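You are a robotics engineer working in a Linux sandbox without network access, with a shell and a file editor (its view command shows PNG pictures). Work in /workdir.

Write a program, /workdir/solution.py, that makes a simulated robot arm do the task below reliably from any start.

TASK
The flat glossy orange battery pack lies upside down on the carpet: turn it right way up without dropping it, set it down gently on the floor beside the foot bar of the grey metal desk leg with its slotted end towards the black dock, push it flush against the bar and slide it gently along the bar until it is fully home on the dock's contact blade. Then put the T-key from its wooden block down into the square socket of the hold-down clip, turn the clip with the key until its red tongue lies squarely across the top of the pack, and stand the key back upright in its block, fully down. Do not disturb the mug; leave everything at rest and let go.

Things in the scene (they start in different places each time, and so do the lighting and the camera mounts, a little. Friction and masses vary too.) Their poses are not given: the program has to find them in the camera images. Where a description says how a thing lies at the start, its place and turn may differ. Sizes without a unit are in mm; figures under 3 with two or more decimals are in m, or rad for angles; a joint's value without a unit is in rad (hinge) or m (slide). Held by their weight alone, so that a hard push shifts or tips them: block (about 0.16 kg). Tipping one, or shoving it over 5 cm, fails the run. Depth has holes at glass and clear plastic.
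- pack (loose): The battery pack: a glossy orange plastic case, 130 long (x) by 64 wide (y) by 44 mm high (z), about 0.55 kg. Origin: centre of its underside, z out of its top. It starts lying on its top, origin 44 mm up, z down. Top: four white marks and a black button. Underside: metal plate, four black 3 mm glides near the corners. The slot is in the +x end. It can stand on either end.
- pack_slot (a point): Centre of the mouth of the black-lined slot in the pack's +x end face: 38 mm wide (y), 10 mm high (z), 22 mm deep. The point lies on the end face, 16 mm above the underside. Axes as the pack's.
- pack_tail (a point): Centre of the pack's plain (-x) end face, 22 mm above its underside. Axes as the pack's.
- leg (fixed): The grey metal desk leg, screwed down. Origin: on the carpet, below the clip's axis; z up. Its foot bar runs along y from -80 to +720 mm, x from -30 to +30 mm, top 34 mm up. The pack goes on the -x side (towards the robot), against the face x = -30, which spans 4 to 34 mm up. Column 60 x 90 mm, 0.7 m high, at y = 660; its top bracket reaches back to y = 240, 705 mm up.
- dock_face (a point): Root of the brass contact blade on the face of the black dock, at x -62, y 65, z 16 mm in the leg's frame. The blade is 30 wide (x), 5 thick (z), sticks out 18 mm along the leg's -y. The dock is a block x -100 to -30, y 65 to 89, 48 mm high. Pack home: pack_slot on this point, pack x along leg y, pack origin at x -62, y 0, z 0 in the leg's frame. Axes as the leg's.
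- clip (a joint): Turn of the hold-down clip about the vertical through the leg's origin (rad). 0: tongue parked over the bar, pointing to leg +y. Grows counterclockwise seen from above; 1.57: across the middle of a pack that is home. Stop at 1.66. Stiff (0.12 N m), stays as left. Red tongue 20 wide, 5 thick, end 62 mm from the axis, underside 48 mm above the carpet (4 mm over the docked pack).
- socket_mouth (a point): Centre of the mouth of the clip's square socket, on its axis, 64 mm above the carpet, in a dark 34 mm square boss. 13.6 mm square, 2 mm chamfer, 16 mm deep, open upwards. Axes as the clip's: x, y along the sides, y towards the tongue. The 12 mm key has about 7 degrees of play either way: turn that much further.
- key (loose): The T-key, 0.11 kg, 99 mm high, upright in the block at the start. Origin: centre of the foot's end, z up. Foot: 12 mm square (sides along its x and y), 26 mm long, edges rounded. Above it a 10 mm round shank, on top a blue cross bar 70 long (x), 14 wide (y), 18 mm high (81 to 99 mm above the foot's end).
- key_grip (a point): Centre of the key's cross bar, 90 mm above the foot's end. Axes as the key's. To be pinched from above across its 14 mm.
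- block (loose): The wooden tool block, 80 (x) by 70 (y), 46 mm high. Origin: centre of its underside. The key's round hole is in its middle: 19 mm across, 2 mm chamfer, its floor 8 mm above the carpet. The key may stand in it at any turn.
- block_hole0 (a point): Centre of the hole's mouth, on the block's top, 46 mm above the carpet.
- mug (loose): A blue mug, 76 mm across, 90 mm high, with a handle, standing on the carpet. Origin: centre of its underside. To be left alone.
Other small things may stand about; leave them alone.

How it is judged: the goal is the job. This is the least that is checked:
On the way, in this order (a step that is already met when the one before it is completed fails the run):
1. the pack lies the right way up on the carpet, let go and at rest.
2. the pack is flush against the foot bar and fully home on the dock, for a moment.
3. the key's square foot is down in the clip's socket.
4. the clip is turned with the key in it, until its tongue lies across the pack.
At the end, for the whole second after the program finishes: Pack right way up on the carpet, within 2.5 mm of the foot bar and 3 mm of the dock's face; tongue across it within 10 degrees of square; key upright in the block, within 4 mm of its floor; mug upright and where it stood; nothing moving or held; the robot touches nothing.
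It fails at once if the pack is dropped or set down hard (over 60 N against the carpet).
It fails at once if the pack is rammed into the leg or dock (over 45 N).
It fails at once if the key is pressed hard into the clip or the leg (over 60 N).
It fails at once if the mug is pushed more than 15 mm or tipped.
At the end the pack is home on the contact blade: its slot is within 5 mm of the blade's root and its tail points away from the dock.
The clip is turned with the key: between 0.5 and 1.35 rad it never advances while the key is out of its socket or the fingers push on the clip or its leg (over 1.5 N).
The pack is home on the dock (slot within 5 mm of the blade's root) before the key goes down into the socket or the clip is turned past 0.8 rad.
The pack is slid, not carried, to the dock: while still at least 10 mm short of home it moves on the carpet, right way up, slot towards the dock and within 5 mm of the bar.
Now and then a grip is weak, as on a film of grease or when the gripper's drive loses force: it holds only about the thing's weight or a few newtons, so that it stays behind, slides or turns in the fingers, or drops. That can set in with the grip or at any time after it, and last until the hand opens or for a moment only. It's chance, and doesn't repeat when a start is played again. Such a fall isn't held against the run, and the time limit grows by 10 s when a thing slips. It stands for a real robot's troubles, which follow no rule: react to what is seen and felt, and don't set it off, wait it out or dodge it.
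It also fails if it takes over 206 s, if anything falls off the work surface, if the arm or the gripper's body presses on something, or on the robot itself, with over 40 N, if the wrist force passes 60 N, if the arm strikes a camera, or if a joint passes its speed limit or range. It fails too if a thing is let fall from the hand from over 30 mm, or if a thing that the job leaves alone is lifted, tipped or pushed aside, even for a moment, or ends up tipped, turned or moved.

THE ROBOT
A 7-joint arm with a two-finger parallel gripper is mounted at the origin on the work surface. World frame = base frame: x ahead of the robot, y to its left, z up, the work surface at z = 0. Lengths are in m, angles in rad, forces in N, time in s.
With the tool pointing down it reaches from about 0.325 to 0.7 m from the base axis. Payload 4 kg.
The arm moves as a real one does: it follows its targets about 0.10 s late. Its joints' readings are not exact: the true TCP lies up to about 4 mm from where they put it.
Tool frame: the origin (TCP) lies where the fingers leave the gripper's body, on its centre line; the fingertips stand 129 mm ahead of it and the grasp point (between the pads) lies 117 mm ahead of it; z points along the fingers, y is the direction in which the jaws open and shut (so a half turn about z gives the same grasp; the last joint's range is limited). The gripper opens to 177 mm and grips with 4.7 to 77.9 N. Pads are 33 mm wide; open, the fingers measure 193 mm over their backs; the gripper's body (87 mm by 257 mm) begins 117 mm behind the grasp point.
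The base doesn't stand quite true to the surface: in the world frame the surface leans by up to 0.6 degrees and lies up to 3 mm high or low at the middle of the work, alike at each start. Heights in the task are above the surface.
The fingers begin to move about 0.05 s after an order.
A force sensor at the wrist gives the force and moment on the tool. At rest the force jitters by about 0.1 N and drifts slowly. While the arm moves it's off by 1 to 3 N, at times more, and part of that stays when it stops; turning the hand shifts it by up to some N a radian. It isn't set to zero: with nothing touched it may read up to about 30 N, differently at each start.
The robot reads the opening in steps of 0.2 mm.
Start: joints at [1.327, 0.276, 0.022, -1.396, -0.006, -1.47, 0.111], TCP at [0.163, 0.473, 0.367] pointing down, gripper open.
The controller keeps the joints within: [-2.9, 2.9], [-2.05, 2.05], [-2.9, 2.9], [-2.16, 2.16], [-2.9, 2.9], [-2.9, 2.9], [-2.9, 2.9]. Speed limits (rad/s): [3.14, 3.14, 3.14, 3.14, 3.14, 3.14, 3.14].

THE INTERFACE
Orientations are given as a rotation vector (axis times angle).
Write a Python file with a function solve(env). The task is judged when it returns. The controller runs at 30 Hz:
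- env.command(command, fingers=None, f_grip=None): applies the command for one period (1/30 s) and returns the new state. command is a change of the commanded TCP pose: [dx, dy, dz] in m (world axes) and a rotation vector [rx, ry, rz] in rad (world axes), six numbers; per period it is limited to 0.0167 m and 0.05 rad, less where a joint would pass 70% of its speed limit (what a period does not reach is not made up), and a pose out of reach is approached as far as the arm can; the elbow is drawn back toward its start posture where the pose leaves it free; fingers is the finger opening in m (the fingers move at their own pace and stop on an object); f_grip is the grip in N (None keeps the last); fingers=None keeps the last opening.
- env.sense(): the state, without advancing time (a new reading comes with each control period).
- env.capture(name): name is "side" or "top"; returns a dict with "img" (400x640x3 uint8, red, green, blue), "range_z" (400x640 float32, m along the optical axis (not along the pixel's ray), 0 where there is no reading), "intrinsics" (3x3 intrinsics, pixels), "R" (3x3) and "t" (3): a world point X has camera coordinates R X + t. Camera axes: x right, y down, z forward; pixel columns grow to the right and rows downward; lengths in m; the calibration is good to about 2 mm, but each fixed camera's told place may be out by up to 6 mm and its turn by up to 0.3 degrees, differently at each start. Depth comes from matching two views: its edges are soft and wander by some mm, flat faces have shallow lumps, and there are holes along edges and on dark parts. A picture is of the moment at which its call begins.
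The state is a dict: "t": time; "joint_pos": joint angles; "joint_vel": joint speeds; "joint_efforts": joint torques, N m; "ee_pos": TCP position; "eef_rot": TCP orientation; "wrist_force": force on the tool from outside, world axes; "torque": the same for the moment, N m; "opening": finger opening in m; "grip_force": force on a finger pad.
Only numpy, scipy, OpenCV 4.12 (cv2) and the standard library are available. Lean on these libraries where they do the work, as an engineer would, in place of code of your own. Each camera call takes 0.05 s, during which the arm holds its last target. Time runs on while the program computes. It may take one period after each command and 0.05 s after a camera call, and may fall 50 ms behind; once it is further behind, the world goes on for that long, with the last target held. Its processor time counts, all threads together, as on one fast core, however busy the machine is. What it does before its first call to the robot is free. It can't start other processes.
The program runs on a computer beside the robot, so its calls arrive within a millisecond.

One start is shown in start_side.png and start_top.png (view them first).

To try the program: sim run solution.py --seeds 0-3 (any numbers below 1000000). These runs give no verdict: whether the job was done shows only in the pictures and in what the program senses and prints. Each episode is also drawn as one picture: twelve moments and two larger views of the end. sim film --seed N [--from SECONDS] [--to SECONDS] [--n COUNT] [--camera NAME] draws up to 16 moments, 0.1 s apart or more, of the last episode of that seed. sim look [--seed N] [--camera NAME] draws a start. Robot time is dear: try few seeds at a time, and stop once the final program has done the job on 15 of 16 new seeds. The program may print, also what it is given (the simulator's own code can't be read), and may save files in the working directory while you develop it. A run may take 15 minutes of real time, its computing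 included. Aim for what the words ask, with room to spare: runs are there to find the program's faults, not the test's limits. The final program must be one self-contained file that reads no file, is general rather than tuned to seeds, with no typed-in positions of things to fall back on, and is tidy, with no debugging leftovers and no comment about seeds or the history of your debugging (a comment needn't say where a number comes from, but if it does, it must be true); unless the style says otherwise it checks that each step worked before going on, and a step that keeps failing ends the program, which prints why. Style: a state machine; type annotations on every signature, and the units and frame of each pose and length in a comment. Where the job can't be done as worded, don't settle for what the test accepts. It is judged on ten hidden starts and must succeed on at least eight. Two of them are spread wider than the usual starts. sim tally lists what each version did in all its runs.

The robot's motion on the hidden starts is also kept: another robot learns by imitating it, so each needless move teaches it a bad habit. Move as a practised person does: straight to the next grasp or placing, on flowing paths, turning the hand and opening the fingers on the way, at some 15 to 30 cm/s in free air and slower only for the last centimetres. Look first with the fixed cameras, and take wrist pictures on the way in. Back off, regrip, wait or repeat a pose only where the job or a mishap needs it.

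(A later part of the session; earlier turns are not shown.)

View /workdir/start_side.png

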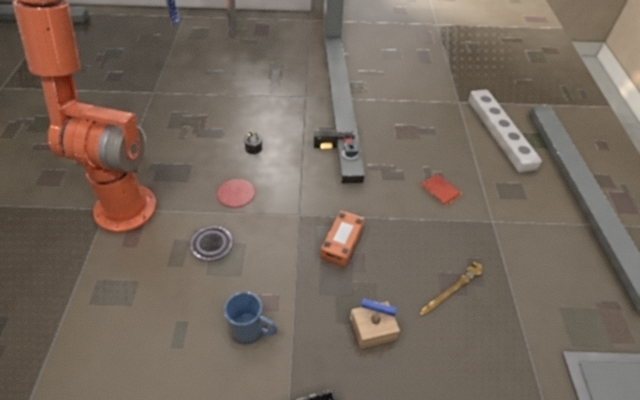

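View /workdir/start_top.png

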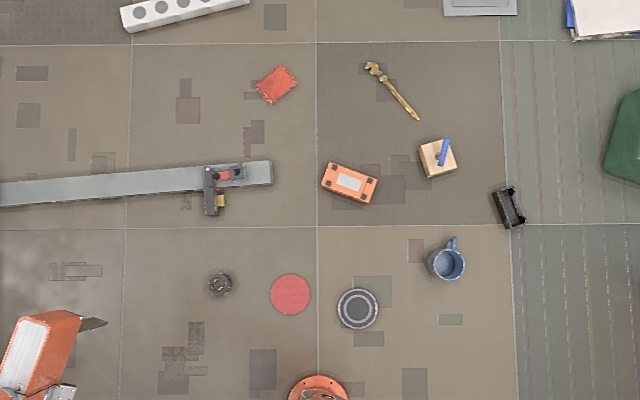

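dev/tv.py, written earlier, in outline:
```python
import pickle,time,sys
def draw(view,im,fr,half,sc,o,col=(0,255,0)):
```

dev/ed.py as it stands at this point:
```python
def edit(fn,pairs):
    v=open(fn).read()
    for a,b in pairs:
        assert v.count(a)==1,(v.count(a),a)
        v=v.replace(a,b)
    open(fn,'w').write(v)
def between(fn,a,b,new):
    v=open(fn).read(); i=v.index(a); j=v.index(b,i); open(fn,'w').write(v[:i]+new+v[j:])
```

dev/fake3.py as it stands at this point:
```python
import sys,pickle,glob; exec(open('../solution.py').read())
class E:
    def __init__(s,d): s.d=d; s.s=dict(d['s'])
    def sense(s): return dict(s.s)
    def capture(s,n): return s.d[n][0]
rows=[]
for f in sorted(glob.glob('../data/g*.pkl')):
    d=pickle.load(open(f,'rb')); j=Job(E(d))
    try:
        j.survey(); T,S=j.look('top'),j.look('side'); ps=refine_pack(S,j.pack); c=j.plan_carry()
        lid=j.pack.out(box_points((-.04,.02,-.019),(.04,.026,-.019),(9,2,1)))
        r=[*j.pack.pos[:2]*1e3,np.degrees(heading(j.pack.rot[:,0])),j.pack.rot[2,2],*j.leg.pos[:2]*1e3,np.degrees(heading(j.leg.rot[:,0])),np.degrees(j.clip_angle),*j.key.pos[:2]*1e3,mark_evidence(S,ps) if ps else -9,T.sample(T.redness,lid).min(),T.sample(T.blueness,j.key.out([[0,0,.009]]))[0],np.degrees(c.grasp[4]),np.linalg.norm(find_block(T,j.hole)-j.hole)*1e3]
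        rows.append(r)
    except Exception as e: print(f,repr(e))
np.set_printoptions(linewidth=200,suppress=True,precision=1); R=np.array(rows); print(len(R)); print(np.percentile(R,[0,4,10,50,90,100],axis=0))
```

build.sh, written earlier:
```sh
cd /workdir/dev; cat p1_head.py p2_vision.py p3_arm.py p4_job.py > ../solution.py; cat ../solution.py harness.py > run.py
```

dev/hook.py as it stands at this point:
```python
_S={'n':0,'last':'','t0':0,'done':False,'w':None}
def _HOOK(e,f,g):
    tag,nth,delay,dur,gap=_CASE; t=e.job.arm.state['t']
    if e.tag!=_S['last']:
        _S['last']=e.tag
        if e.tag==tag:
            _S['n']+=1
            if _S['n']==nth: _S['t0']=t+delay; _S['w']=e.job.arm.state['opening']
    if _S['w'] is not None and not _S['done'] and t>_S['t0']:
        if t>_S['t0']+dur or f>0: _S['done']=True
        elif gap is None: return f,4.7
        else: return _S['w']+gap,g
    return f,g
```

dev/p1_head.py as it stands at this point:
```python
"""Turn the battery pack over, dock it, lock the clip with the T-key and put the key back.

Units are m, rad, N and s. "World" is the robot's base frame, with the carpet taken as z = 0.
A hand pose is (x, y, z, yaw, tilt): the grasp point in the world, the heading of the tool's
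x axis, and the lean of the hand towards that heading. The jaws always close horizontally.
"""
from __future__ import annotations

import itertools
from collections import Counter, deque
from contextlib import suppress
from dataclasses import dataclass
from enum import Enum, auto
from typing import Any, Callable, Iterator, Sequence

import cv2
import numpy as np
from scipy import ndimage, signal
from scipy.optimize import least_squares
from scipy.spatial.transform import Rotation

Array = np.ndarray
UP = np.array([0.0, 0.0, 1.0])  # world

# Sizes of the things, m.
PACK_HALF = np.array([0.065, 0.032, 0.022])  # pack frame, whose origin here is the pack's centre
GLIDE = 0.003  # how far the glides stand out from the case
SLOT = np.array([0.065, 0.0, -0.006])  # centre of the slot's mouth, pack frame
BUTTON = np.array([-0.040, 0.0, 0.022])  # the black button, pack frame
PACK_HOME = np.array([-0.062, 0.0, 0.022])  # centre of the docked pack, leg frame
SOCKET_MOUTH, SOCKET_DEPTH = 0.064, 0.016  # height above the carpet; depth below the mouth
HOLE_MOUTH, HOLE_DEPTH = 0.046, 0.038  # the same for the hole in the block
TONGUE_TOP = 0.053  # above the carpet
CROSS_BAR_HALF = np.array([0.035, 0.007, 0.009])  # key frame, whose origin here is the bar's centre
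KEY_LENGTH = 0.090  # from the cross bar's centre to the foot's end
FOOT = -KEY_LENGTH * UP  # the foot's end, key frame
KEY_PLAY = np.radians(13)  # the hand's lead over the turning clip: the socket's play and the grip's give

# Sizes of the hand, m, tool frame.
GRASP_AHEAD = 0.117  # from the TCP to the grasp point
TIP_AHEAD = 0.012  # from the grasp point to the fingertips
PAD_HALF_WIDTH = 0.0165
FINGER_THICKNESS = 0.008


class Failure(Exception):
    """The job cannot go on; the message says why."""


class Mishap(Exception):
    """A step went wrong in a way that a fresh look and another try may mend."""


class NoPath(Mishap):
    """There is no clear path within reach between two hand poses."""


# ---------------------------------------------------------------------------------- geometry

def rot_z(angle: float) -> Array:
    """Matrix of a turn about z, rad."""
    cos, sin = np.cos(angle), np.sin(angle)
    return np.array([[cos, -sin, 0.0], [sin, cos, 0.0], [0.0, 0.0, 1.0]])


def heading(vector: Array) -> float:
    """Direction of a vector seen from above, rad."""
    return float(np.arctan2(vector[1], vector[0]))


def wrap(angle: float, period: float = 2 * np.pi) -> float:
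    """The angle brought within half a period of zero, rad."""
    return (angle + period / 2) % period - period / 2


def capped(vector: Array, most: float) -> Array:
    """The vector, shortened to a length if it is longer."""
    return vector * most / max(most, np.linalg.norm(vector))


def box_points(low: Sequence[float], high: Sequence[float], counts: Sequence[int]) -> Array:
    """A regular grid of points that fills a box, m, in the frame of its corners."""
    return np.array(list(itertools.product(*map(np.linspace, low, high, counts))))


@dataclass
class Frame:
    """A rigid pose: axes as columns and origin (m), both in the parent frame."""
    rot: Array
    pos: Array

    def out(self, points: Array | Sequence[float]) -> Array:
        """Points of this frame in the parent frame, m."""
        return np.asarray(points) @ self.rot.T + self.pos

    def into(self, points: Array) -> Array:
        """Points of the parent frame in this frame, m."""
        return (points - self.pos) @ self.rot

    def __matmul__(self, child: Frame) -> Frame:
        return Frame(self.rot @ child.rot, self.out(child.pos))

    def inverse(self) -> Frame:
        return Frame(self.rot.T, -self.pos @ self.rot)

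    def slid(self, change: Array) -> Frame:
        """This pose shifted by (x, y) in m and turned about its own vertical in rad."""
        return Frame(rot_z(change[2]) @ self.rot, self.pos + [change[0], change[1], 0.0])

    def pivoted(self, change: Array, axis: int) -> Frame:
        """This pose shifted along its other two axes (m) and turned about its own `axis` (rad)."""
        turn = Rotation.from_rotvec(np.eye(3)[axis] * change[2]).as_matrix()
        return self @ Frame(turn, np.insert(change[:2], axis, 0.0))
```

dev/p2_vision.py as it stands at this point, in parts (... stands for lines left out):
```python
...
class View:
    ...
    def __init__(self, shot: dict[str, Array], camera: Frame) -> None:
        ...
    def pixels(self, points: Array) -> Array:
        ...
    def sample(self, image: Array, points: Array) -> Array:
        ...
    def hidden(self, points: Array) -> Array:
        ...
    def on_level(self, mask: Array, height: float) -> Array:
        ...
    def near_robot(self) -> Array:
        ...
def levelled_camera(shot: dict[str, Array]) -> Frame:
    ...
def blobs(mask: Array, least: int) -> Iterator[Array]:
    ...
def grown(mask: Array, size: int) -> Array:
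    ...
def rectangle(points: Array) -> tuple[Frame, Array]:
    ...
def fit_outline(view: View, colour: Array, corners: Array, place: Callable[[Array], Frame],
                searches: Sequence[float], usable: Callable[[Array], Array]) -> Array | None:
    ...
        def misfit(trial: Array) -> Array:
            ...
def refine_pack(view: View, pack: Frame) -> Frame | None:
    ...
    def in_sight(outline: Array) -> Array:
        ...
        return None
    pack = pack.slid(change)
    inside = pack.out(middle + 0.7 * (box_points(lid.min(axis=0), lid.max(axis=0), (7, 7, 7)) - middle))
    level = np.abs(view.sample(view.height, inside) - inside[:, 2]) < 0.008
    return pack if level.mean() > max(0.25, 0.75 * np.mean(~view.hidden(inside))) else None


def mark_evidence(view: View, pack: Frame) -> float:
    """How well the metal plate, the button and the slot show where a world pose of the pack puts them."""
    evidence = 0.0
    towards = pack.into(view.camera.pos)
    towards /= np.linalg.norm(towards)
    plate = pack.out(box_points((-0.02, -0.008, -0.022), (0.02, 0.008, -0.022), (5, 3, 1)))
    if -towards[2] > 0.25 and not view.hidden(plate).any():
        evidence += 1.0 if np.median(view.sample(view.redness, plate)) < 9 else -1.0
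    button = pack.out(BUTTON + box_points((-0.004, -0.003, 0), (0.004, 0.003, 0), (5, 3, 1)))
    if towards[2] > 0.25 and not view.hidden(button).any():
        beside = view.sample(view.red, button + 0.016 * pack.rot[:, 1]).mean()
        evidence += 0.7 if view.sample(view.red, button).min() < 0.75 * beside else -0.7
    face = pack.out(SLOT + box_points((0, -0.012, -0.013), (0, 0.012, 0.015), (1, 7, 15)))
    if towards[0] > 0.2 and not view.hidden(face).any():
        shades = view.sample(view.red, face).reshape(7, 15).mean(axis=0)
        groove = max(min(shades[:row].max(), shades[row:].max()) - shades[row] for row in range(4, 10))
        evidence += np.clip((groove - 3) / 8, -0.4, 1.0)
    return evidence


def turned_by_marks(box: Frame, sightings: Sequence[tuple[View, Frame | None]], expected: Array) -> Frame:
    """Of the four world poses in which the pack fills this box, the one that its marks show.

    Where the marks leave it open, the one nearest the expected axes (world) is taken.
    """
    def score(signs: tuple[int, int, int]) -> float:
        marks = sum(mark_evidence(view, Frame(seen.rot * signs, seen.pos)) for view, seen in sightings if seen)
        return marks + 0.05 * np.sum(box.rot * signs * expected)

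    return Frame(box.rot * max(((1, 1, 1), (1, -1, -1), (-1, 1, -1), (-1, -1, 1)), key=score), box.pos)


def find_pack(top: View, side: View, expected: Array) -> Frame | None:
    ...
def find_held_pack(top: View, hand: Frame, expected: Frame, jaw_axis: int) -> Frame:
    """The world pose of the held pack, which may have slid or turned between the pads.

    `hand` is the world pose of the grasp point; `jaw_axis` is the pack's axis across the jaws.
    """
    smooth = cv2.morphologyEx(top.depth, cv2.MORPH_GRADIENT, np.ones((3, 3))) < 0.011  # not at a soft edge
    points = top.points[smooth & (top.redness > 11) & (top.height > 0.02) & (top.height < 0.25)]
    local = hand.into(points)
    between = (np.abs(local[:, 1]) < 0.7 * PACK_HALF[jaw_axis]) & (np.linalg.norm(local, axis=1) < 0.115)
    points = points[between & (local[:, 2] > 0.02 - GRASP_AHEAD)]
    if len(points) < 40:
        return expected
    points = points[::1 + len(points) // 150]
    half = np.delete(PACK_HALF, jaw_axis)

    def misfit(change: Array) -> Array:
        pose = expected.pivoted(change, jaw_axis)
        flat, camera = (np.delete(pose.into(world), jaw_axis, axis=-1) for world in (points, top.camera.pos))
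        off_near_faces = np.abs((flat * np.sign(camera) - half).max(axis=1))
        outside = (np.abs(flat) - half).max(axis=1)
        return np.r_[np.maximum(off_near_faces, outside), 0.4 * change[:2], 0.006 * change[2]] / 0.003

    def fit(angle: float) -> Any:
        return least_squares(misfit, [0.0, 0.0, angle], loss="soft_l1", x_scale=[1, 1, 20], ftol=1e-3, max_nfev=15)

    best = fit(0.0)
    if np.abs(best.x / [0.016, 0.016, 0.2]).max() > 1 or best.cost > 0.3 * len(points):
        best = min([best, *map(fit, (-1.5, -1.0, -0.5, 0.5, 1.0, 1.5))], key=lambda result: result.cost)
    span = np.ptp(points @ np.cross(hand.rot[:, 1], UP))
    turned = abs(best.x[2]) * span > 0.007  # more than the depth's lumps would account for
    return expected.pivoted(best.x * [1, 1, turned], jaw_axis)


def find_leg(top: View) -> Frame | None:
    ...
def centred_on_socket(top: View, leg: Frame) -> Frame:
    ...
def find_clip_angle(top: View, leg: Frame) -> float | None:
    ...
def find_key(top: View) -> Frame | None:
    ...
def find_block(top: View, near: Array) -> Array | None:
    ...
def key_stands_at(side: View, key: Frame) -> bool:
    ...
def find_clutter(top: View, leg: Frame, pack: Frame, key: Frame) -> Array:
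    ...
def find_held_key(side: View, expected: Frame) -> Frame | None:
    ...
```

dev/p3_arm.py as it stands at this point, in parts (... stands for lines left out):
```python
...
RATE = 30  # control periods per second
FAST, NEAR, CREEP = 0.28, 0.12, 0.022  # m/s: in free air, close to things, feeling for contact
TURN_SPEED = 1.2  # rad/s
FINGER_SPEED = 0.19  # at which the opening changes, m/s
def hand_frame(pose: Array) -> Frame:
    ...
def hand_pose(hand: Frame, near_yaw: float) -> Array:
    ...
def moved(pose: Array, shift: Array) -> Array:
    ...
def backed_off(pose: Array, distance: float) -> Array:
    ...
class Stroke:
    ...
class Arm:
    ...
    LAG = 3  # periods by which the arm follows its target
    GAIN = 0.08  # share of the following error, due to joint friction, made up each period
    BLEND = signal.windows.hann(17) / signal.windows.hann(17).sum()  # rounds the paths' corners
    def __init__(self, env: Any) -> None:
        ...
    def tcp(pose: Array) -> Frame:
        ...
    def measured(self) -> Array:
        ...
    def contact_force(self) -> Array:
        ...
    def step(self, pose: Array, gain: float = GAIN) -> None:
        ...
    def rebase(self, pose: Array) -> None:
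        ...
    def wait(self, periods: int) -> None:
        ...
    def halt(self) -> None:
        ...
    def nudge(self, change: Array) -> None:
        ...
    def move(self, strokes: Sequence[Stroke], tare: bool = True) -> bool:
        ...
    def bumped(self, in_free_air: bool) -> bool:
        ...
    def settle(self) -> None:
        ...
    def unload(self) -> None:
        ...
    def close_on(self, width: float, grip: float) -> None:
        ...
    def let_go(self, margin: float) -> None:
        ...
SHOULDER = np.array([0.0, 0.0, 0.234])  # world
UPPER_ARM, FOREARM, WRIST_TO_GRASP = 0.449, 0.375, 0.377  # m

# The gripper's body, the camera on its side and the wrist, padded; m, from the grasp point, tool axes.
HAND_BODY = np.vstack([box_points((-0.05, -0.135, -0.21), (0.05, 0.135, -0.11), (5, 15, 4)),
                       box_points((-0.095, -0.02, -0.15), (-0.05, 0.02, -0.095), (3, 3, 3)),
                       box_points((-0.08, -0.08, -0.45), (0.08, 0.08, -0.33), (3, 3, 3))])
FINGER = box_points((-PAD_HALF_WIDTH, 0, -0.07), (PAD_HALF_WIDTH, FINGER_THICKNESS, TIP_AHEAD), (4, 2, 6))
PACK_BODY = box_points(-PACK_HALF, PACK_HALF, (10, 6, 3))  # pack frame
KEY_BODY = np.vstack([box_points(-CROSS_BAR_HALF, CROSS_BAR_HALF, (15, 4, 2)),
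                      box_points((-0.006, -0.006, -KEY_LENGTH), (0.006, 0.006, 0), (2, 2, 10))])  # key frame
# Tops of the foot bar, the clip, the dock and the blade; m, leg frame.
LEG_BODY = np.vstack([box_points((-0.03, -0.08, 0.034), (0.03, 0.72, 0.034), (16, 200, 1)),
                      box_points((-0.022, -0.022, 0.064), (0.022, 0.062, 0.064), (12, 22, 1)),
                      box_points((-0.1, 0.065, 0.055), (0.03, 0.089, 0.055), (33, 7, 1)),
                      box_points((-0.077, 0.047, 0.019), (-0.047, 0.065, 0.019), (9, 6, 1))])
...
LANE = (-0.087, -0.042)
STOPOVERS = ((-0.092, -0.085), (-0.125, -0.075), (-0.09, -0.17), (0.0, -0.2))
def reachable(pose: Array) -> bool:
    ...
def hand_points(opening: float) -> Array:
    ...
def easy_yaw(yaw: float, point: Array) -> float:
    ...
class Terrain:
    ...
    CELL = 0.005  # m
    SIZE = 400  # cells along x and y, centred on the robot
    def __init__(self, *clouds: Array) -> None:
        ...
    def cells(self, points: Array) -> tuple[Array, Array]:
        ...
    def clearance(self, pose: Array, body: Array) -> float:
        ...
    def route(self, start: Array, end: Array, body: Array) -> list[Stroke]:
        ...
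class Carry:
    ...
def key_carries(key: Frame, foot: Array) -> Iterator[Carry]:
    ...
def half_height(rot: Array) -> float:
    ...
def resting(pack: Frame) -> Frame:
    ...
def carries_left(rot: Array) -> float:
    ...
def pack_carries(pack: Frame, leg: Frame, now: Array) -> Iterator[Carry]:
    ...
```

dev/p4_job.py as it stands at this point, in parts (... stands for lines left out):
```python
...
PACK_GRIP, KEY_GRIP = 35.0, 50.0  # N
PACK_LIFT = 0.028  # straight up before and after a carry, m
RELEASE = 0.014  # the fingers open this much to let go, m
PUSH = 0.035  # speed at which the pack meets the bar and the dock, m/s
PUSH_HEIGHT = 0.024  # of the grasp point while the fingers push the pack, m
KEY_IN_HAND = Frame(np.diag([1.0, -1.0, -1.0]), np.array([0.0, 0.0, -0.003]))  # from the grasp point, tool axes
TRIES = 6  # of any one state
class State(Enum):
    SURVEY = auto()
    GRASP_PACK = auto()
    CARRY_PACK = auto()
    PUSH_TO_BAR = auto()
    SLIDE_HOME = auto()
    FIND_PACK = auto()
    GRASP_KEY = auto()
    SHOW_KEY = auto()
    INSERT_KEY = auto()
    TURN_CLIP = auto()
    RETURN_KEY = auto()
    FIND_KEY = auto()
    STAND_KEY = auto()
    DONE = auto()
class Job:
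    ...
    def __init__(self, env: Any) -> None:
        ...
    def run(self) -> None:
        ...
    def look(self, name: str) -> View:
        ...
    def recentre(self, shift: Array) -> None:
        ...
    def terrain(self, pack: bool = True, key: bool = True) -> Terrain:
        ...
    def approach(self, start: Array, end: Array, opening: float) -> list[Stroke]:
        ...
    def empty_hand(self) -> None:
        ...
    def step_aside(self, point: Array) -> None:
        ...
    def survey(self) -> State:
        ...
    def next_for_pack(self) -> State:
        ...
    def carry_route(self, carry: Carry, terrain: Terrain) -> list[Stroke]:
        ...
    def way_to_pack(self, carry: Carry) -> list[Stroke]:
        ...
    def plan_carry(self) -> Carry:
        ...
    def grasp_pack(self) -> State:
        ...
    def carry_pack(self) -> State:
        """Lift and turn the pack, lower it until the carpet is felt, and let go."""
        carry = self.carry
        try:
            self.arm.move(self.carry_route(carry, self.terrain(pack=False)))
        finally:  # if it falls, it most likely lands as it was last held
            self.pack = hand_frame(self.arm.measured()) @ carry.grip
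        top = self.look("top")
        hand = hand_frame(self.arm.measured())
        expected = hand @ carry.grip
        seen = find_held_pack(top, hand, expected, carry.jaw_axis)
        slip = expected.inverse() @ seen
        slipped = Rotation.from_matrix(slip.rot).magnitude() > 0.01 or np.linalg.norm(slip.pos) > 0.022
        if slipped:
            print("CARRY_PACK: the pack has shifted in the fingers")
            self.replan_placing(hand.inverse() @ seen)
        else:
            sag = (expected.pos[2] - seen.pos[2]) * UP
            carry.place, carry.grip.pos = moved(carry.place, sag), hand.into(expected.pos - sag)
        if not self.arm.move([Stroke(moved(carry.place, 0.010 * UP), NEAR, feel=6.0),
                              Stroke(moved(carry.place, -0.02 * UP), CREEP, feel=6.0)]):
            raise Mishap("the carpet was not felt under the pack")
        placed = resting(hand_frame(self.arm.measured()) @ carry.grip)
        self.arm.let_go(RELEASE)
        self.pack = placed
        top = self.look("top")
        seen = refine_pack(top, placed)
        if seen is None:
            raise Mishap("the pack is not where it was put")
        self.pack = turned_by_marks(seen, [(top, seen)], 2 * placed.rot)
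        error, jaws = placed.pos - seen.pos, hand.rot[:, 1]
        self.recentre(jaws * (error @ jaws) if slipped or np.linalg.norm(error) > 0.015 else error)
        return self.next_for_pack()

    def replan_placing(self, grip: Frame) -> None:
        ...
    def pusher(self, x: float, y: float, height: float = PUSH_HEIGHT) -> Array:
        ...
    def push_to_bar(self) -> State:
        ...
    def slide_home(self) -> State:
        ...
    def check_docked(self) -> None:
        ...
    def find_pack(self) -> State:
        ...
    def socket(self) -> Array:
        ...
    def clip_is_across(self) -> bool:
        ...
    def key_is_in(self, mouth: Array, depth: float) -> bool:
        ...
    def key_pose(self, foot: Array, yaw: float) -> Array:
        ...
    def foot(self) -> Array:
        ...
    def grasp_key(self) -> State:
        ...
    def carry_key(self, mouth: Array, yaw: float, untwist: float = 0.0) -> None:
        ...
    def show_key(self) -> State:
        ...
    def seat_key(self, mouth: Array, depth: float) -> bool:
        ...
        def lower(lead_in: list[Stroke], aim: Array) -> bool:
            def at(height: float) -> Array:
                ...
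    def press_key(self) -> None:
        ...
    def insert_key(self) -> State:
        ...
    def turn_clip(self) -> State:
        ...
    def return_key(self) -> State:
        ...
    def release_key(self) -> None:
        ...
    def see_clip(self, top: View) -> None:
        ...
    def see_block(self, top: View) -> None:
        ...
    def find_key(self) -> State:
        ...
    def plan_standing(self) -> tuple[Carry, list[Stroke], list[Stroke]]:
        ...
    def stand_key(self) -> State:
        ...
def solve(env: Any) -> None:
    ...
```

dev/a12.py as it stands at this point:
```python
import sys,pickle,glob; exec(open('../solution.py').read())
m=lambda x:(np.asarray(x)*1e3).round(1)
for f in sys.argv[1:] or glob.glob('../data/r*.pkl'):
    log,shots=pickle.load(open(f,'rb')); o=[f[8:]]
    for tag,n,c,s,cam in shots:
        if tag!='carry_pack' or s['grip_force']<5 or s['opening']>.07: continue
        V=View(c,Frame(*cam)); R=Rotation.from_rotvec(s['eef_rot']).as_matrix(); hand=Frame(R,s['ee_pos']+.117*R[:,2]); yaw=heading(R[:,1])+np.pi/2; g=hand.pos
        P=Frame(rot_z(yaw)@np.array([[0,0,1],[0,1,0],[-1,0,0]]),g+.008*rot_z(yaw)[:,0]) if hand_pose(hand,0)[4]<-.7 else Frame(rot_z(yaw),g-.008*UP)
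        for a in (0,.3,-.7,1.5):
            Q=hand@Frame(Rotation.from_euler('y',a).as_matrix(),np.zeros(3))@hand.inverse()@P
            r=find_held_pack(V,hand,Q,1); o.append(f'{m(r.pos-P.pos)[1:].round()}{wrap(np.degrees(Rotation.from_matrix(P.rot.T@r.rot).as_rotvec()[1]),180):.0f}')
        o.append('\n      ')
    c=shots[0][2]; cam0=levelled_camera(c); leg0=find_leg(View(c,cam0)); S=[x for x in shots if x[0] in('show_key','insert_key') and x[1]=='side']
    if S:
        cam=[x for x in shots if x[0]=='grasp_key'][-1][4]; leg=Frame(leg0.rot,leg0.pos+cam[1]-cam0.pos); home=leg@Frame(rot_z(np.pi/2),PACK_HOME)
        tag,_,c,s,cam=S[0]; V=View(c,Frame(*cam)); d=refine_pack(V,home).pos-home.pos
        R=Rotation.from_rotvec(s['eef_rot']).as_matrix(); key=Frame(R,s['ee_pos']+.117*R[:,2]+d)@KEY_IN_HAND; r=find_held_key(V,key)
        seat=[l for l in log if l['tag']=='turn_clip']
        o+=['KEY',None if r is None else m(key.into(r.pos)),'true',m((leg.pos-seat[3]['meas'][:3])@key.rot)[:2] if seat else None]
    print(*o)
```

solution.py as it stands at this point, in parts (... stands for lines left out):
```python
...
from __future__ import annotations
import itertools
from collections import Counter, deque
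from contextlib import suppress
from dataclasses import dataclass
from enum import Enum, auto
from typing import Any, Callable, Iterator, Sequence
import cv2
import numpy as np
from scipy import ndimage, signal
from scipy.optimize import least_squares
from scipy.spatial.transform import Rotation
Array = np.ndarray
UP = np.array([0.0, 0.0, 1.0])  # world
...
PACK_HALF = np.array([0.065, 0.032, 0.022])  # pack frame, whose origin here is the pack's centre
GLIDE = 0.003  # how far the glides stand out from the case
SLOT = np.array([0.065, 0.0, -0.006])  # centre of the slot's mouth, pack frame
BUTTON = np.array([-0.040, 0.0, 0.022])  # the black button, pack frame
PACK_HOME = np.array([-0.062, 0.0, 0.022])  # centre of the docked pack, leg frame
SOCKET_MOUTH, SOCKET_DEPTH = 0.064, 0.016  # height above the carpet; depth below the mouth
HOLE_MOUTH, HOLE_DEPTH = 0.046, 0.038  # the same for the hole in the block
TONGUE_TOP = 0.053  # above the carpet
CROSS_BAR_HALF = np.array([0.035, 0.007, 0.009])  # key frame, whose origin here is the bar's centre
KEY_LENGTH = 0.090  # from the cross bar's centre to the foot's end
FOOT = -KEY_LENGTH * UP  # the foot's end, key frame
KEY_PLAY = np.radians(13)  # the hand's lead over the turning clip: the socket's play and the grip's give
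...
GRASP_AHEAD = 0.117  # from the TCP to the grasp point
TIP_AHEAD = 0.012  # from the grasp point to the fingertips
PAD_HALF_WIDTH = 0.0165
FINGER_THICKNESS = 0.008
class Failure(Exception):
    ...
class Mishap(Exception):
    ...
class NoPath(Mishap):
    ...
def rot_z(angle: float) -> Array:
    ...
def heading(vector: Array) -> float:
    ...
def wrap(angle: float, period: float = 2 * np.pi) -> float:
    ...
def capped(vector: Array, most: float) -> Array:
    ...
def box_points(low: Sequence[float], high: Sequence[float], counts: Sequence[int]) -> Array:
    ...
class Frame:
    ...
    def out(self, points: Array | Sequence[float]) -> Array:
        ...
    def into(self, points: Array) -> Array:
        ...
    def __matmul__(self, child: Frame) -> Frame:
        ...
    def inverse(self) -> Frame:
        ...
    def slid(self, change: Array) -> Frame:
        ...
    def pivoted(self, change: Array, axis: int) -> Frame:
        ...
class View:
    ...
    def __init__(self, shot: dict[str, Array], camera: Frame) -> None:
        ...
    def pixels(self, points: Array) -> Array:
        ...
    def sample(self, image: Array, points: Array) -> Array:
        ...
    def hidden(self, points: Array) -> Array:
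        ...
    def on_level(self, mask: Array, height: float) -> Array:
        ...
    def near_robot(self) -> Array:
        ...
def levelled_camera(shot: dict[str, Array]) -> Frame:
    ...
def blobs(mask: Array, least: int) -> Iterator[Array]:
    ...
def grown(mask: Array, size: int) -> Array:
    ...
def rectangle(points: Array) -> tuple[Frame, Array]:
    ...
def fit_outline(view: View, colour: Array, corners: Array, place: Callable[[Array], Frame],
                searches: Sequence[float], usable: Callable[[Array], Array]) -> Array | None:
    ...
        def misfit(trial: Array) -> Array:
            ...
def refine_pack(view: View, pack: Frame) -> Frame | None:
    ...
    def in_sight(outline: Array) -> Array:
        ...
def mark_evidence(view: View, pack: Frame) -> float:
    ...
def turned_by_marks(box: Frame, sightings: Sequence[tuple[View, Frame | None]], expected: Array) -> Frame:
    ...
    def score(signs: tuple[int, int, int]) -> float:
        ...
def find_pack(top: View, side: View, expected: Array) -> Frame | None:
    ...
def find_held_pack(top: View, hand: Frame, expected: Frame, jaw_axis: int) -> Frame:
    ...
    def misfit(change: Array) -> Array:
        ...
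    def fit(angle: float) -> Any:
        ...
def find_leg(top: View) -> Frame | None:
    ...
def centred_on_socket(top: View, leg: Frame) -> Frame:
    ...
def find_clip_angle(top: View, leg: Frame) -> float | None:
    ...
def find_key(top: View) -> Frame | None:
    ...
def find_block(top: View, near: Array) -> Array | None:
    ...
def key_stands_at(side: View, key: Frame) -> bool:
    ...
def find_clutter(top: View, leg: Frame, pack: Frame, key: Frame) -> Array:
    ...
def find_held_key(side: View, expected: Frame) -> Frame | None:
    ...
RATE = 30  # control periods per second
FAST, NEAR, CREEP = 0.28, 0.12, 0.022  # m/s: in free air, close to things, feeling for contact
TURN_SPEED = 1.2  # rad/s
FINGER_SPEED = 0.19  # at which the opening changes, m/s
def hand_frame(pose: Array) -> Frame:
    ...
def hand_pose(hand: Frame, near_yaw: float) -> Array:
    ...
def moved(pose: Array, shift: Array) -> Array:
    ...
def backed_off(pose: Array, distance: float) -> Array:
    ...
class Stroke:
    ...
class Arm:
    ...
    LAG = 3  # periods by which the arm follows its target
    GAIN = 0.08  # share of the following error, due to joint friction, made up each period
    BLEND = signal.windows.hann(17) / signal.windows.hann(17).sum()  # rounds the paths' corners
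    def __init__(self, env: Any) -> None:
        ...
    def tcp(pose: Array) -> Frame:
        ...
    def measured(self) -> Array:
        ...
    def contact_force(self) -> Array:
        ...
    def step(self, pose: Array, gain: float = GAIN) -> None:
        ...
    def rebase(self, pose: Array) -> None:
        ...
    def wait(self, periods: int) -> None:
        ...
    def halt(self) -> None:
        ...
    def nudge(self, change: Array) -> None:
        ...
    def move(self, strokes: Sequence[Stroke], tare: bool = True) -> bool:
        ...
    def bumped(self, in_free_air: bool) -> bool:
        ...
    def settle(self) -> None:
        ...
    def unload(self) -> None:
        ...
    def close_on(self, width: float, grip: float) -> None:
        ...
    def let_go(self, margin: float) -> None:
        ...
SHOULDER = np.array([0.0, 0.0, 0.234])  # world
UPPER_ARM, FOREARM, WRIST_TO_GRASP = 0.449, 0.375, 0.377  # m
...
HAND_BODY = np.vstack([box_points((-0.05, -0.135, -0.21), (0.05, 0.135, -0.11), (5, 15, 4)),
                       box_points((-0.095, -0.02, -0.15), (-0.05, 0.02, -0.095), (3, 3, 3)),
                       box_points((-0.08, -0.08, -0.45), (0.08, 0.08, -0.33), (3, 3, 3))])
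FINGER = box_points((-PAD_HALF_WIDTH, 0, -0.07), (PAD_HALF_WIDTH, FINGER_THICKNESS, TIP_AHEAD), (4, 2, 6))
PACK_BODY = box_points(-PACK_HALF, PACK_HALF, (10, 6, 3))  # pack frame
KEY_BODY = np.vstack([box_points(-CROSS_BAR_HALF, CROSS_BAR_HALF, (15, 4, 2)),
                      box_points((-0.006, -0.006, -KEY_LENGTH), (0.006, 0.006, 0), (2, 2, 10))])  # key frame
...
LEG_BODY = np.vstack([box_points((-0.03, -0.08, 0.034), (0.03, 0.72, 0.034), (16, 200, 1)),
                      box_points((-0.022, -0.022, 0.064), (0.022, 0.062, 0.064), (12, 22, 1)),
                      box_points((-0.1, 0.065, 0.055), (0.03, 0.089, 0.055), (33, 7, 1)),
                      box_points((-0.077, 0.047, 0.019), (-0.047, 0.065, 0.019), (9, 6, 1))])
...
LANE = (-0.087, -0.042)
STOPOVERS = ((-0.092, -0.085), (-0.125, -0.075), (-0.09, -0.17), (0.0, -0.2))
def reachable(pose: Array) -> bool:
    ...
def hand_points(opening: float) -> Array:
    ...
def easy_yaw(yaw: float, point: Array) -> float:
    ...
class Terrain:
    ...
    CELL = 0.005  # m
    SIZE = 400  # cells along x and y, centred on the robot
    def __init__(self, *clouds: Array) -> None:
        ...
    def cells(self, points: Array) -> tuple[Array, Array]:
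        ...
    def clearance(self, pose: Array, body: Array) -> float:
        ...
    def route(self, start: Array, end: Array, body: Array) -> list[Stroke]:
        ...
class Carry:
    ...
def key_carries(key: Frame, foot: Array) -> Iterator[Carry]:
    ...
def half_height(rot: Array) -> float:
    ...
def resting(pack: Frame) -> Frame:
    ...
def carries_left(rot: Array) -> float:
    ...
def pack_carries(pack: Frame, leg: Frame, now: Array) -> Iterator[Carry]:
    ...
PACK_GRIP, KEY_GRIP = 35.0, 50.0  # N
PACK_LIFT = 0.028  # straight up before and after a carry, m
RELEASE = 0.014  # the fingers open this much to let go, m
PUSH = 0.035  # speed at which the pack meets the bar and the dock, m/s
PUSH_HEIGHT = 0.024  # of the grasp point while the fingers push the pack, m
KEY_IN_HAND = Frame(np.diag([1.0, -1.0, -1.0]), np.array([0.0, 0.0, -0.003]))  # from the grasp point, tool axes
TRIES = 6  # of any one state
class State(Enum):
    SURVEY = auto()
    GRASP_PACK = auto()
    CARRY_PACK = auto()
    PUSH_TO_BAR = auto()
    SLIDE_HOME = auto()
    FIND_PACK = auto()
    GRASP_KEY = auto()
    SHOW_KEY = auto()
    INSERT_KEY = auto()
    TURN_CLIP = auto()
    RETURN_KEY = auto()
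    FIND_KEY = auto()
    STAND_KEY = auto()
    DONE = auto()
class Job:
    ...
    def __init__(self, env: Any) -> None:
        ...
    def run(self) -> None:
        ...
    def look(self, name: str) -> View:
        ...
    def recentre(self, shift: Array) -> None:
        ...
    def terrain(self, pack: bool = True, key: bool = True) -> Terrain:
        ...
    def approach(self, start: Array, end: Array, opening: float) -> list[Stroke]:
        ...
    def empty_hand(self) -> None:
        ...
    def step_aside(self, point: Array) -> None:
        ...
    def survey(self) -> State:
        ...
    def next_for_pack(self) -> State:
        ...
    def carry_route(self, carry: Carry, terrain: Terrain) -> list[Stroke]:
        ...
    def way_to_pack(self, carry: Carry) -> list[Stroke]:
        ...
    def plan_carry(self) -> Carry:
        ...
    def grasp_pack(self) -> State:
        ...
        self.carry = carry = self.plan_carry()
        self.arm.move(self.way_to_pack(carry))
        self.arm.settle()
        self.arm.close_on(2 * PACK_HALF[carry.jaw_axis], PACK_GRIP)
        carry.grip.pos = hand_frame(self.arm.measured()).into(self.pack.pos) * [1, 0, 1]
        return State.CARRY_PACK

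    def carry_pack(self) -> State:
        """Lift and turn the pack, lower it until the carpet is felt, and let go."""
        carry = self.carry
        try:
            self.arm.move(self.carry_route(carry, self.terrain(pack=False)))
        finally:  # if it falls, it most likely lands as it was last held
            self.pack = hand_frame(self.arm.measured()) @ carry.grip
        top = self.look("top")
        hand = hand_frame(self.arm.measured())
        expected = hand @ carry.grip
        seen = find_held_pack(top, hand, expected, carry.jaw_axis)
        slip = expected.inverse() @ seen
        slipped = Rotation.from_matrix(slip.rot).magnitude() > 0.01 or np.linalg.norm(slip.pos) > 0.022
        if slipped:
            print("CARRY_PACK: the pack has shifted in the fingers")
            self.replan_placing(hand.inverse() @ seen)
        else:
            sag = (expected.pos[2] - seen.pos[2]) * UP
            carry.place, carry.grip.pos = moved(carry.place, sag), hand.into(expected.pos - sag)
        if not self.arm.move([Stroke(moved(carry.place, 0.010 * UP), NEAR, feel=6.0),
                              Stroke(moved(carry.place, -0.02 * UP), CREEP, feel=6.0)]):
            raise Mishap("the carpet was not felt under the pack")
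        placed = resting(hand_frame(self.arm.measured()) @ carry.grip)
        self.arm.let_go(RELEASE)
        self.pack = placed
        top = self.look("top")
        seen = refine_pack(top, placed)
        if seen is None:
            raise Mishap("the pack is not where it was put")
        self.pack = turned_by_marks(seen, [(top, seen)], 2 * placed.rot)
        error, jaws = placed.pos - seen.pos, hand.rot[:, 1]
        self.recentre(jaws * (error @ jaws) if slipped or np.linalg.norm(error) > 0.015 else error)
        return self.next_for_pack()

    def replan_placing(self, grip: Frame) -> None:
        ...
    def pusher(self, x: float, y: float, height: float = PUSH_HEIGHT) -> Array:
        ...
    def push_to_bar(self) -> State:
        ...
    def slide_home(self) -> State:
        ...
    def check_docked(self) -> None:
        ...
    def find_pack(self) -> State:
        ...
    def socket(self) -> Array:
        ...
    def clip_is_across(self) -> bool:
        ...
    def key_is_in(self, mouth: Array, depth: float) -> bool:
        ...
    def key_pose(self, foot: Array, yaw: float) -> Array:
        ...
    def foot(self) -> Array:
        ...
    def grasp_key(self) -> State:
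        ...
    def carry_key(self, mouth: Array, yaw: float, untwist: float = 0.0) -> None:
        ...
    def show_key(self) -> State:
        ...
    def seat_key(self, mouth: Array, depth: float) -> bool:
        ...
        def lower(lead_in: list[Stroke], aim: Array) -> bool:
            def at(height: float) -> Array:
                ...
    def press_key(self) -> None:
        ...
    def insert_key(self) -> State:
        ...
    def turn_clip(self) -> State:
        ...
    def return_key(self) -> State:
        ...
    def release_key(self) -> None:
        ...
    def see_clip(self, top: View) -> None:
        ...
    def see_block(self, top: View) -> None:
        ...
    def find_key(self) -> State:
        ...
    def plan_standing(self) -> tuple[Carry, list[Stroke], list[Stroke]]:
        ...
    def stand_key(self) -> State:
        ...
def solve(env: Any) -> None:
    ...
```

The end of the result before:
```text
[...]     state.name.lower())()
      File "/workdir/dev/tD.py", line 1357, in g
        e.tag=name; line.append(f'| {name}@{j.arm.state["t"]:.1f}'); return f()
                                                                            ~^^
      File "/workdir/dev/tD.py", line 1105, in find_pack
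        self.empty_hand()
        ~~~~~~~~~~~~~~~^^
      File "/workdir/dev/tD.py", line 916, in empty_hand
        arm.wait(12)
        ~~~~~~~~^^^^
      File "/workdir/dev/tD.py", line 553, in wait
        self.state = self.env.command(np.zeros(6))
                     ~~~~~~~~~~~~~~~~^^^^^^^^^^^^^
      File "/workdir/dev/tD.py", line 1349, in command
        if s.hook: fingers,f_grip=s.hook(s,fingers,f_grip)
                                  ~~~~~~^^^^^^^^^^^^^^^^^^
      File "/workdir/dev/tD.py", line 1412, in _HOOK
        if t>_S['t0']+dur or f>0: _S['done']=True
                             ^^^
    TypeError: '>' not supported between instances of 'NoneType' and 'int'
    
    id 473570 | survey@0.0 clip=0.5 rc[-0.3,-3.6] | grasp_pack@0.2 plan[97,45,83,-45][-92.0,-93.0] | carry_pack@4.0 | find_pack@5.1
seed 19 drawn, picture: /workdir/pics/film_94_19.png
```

```bash
cd /workdir/dev; wc -l p*_*.py ../solution.py; sed -i 's/or f>0:/or (f or 0)>0:/; s/elif gap is None/elif f is None: pass\n        elif gap is None/' hook.py; cat > a14.py <<'E'
from tv import *
import glob
exec(open('p3_arm.py').read())
S_=[(f,)+tuple(pickle.load(open(f,'rb'))[n][0] for n in('top','side')) for f in sorted(glob.glob('../data/[gs]*.pkl'))]+[('17',)+tuple(x[2] for x in pickle.load(open('../data/r255508.pkl','rb'))[1][:2])]
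rows=[]
for f,a,b in S_:
    T,S=View(a,levelled_camera(a)),View(b,levelled_camera(b)); p=find_pack(T,S,np.array([[0,-1,0],[-1,0,0],[0,0,-1]])); flip=p.rot[1,0]>0
    if flip: p.rot=p.rot*[-1,-1,1]
    ps=refine_pack(S,p); e=mark_evidence(S,ps)-1; g=[]
    for sg in(1,-1):
        sh=T.sample(T.red,p.out(box_points((sg*.035,-.012,-.019),(sg*.053,.012,-.019),(13,9,1)))).reshape(13,9).mean(1); g.append(max(min(sh[:r].max(),sh[r:].max())-sh[r] for r in range(3,10)))
    rows.append((e,flip,g,np.vstack([crop(T,a,p,PACK_HALF*0,3,40),crop(S,b,ps,PACK_HALF*0,3,40)])))
rows.sort(key=lambda r:r[0])
print([(round(float(r[0]),2),bool(r[1])) for r in rows[:10]]); G=np.array([r[2] for r in rows]); print(np.sort(G[:,0]).round(),np.sort(G[:,1]).round(),G[:8].round())
log,shots=pickle.load(open('../data/r288022.pkl','rb'))
tag,_,c,s,cam=[x for x in shots if x[0]=='carry_pack'][0]; V=View(c,Frame(*cam)); R=Rotation.from_rotvec(s['eef_rot']).as_matrix(); hand=Frame(R,s['ee_pos']+.117*R[:,2])
o=V.pixels(hand.pos).astype(int)-40; a=cv2.resize(c['img'][o[1]:o[1]+80,o[0]:o[0]+80,::-1],None,fx=4,fy=4,interpolation=cv2.INTER_CUBIC)
F=Frame(rot_z(heading(R[:,1])+np.pi/2),hand.pos); P=F.into(V.points.reshape(-1,3)); ok=(abs(P[:,1])<.022)&(abs(P[:,0])<.16)&(V.depth.ravel()>0)
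sm=(cv2.morphologyEx(V.depth, cv2.MORPH_GRADIENT, np.ones((3, 3))) < 0.011)&(V.redness>11)
b=np.full((320,320,3),255,np.uint8)
for p,r in zip(P[ok],sm.ravel()[ok]): cv2.circle(b,(int(160+p[0]*1e3),int(200-p[2]*1e3)),1,(0,0,255) if r else (150,150,150),-1)
cv2.circle(b,(160,200),115,(0,200,0)); cv2.circle(b,(160,200),2,(0,0,0))
cv2.imwrite('z.png',np.vstack([np.hstack([r[3] for r in rows[:8]]),np.hstack([a,b,np.zeros((320,1280,3),np.uint8)])]))
E
python3 a14.py
```

View /workdir/dev/z.png

```text
   115 p1_head.py
   337 p2_vision.py
   356 p3_arm.py
   531 p4_job.py
  1339 ../solution.py
  2678 total
[(-0.38, True), (-0.15, False), (-0.02, True), (0.04, False), (0.14, False), (0.17, False), (0.4, False), (0.43, False), (0.5, False), (0.57, False)]
[ 4. 10. 11. 12. 14. 16. 16. 16. 17. 17. 17. 18. 18. 19. 19. 19. 19. 20.
 21. 21. 22. 22. 22. 23. 23. 23. 24. 24. 24. 24. 25. 25. 25. 25. 25. 25.
 25. 26. 27. 27. 27. 27. 27. 27. 27. 27. 28. 28. 28. 28. 28. 28. 29. 29.
 29. 29. 30. 30. 30. 31. 31. 32. 32. 33. 35.] [-0.  0.  0.  0.  0.  0.  0.  0.  1.  1.  1.  1.  1.  1.  1.  1.  1.  1.
  1.  1.  1.  1.  1.  1.  1.  1.  1.  1.  1.  1.  1.  1.  1.  1.  1.  1.
  1.  1.  1.  1.  1.  1.  1.  1.  1.  1.  1.  1.  1.  1.  2.  2.  2.  2.
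  2.  2.  2.  2.  2.  2.  2.  3.  3.  5.  7.] [[21. -0.]
 [28.  1.]
 [25.  1.]
 [30.  0.]
 [18.  2.]
 [17.  0.]
 [28.  1.]
 [27.  1.]]
```

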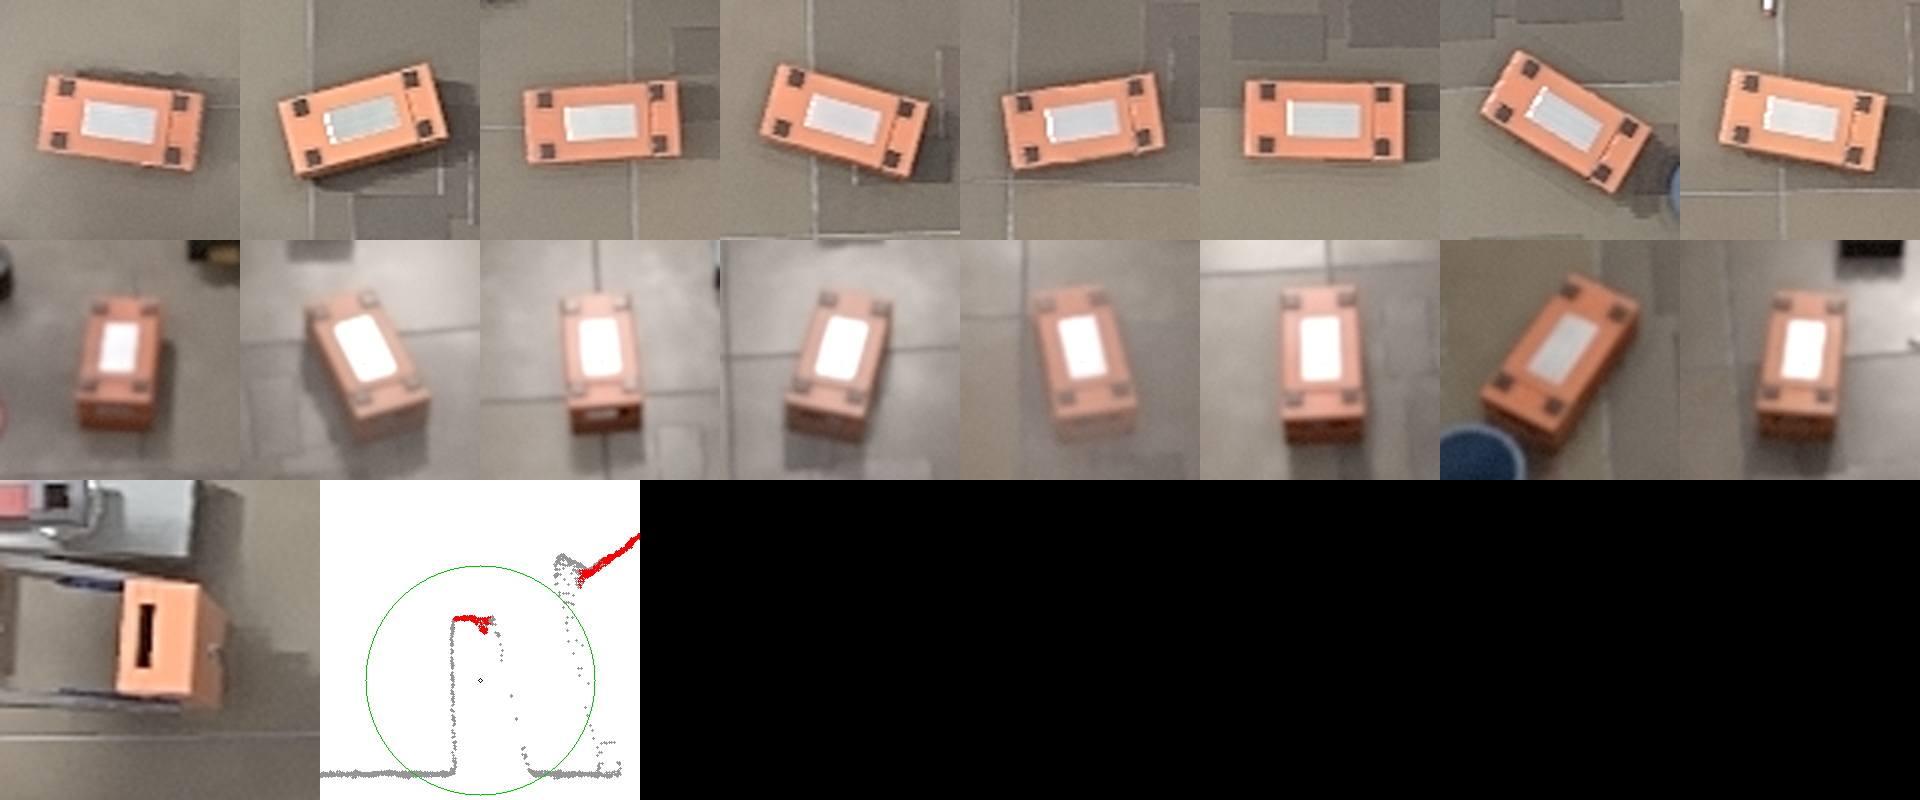

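```bash
cd /workdir/dev; python3 - <<'E'
from ed import *
edit('p1_head.py',[("PACK_HOME =","SEAM = 0.043  # x of the dark line that runs round the case near its slotted end, pack frame\nPACK_HOME =")])
between('p2_vision.py','def mark_evidence','def turned_by_marks','''def mark_evidence(view: View, pack: Frame) -> float:
    """How well the metal plate, the button, the seam and the slot show where a world pose puts them."""
    def dark_line(patch: Array, rows: int) -> float:
        shades = view.sample(view.red, patch).reshape(rows, -1).mean(axis=1)
        return max(min(shades[:row].max(), shades[row:].max()) - shades[row] for row in range(4, rows - 4))

    evidence = 0.0
    towards = pack.into(view.camera.pos)
    towards /= np.linalg.norm(towards)
    plate = pack.out(box_points((-0.02, -0.008, -0.02), (0.02, 0.008, -0.02), (5, 3, 1)))
    if -towards[2] > 0.25 and not view.hidden(plate).any():
        evidence += 1.0 if np.median(view.sample(view.redness, plate)) < 9 else -1.0
    button = pack.out(BUTTON + box_points((-0.004, -0.003, 0), (0.004, 0.003, 0), (5, 3, 1)))
    if towards[2] > 0.25 and not view.hidden(button).any():
        beside = view.sample(view.red, button + 0.016 * pack.rot[:, 1]).mean()
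        evidence += 0.7 if view.sample(view.red, button).min() < 0.75 * beside else -0.7
    level = 0.021 * np.sign(towards[2])
    seam = pack.out(box_points((SEAM - 0.009, -0.012, level), (SEAM + 0.01, 0.012, level), (15, 9, 1)))
    if abs(towards[2]) > 0.9 and not view.hidden(seam).any():
        evidence += np.clip((dark_line(seam, 15) - 4) / 15, -0.3, 0.6)
    slot = pack.out(SLOT + box_points((-0.013, -0.012, 0), (0.015, 0.012, 0), (15, 7, 1))[:, ::-1])
    if towards[0] > 0.2 and not view.hidden(slot).any():
        evidence += np.clip((dark_line(slot, 15) - 3) / 8, -0.3, 1.0)
    return evidence


''')
edit('p2_vision.py',[("points = top.points[smooth & (top.redness","points = top.points[smooth & ~grown(top.red < 90, 5) & (top.redness"),
("""    best = fit(0.0)
    if np.abs(best.x / [0.016, 0.016, 0.2]).max() > 1 or best.cost > 0.3 * len(points):
        best = min([best, *map(fit, (-1.5, -1.0, -0.5, 0.5, 1.0, 1.5))], key=lambda result: result.cost)
""","""    def badness(result: Any) -> float:
        core = expected.pivoted(result.x, jaw_axis).out(PACK_BODY * np.insert([0.8, 0.8], jaw_axis, 0.4))
        seen_through = top.sample(top.depth, core) > top.camera.into(core)[:, 2] + 0.01
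        return result.cost / len(points) + 10 * seen_through.mean()

    best = fit(0.0)
    if np.abs(best.x / [0.016, 0.016, 0.2]).max() > 1 or badness(best) > 0.5:
        best = min([best, *map(fit, (-1.5, -1.0, -0.5, 0.5, 1.0, 1.5))], key=badness)
""")])
line="PACK_BODY = box_points(-PACK_HALF, PACK_HALF, (10, 6, 3))  # pack frame\n"
edit('p3_arm.py',[(line,"")]); edit('p1_head.py',[("@dataclass\nclass Frame",line+"\n\n@dataclass\nclass Frame")])
edit('p4_job.py',[("""        top = self.look("top")
        seen = refine_pack(top, placed)
        if seen is None:
            raise Mishap("the pack is not where it was put")
        self.pack = turned_by_marks(seen, [(top, seen)], 2 * placed.rot)
""","""        view = self.look("top" if abs(carry.place[4]) > 0.3 else "side")  # the one that the hand leaves free
        seen = refine_pack(view, placed)
        if seen is None:
            raise Mishap("the pack is not where it was put")
        self.pack = turned_by_marks(seen, [(view, seen)], 2 * placed.rot)
""")])
E
sh build.sh; python3 fake3.py; sed -i "s/if hand_pose(hand,0)\[4\]<-.7 else/if abs(hand_pose(hand,0)[4])>.7 and g[2]>.088 else/; s/for a in (0,.3,-.7,1.5)/for a in (0,-.7,1.5)/; s/o.append('\\\\n      ')/o.append('|')/; s/    if S:/    if 0:/" a12.py; python3 a12.py
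```

```text
48
[[ 412.2 -178.2 -123.3   -1.   554.3  189.    -7.8   -0.3  576.1 -327.5    0.9   13.7   30.7  -25.     0.6]
 [ 419.9 -169.2 -122.6   -1.   558.7  191.7   -6.9    0.2  578.  -325.9    1.    14.2   31.7   35.     0.8]
 [ 437.7 -152.3 -117.    -1.   561.5  194.7   -5.8    1.   582.  -325.2    1.4   14.6   33.6   35.     0.9]
 [ 518.   -43.8  -93.3   -1.   588.5  215.5   -0.1    7.4  605.5 -299.2    2.    16.2   36.2   35.     1.8]
 [ 591.4   30.9  -73.5   -1.   602.3  239.4    6.7   13.8  622.  -277.1    2.    17.7   40.7   45.     3.2]
 [ 627.1   85.   -41.6   -1.   606.7  248.5    7.8   14.7  629.2 -268.3    2.    18.5   42.9   45.     4. ]]
r180028.pkl [-3.  2.]0 [-3.  2.]5 [-3.  2.]5 | [0. 6.]0 [-5.  6.]1 [8. 6.]1 |
r331985.pkl [ 4. -2.]0 [ 3. -2.]2 [ 3. -2.]2 | [-0.  6.]0 [-2.  6.]-0 [8. 6.]-0 |
r675511.pkl [-2.  3.]0 [-2.  3.]4 [-3.  3.]4 | [0. 8.]0 [-3.  8.]1 [8. 8.]1 |
r255508.pkl [ 3. -2.]0 [ 4. -2.]-4 [ 4. -2.]-3 | [-0.  6.]0 [5. 6.]0 [-8.  6.]0 | [11. -1.]0 [11. -1.]1 [11. -0.]1 |
r367989.pkl [ 4. -2.]0 [ 4. -2.]6 [ 3. -2.]6 | [0. 6.]0 [-5.  6.]0 [8. 6.]0 |
r222525.pkl [10. -7.]0 [ 9. -7.]3 [-0. -7.]1 | [ 3. -4.]0 [12. -4.]1 [12. -4.]0 | [0. 7.]0 [-4.  7.]2 [8. 7.]2 |
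r288022.pkl [-13.  -4.]0 [-13.  -4.]2 [-13.  -4.]2 | [-0. -2.]0 [ 3. -2.]2 [ 3. -2.]4 | [0. 7.]0 [-4.  7.]1 [8. 7.]1 |
r262128.pkl [ 4. -4.]0 [ 4. -4.]6 [ 4. -4.]7 | [0. 8.]0 [-5.  8.]2 [8. 8.]2 |
r218114.pkl [-0.  3.]0 [-2.  3.]-0 [3. 3.]3 | [0. 5.]0 [-5.  5.]0 [8. 5.]0 |
r549008.pkl [ 3. -2.]0 [ 3. -2.]9 [ 2. -2.]10 |
r466031.pkl [ 2. -8.]0 [ 1. -8.]5 [ 1. -8.]6 | [0. 6.]0 [-5.  6.]0 [8. 6.]0 |
r473570.pkl
r324444.pkl [-0.  2.]0 [-2.  2.]-0 [3. 2.]1 | [0. 7.]0 [-4.  7.]1 [8. 7.]1 | [0. 3.]0 [-5.  3.]2 [8. 2.]2 |
r437603.pkl [ 3. -3.]0 [ 2. -3.]6 [ 2. -3.]6 | [0. 5.]0 [-5.  5.]1 [8. 5.]1 |
r547402.pkl [ 7. -6.]0 [ 7. -6.]5 [ 7. -6.]5 |
r292570.pkl [ 4. -4.]0 [ 4. -4.]5 [ 4. -4.]5 | [0. 6.]0 [-4.  6.]1 [8. 6.]1 |
r563908.pkl [ 6. -0.]0 [ 6. -0.]2 [ 6. -0.]2 | [0. 7.]0 [-5.  7.]1 [8. 7.]1 |
r375770.pkl [ 0. -0.]0 [-0. -0.]7 [-0. -0.]7 | [0. 6.]0 [-0.  6.]1 [8. 6.]1 |
r628892.pkl [ 3. -3.]0 [ 3. -3.]6 [ 3. -3.]6 | [0. 7.]0 [-5.  7.]1 [8. 7.]1 |
r347126.pkl [-12.  11.]-11 [-12.  11.]-11 [-19.   8.]3 | [6. 4.]-90 [6. 4.]-90 [-4.  4.]-90 |
```

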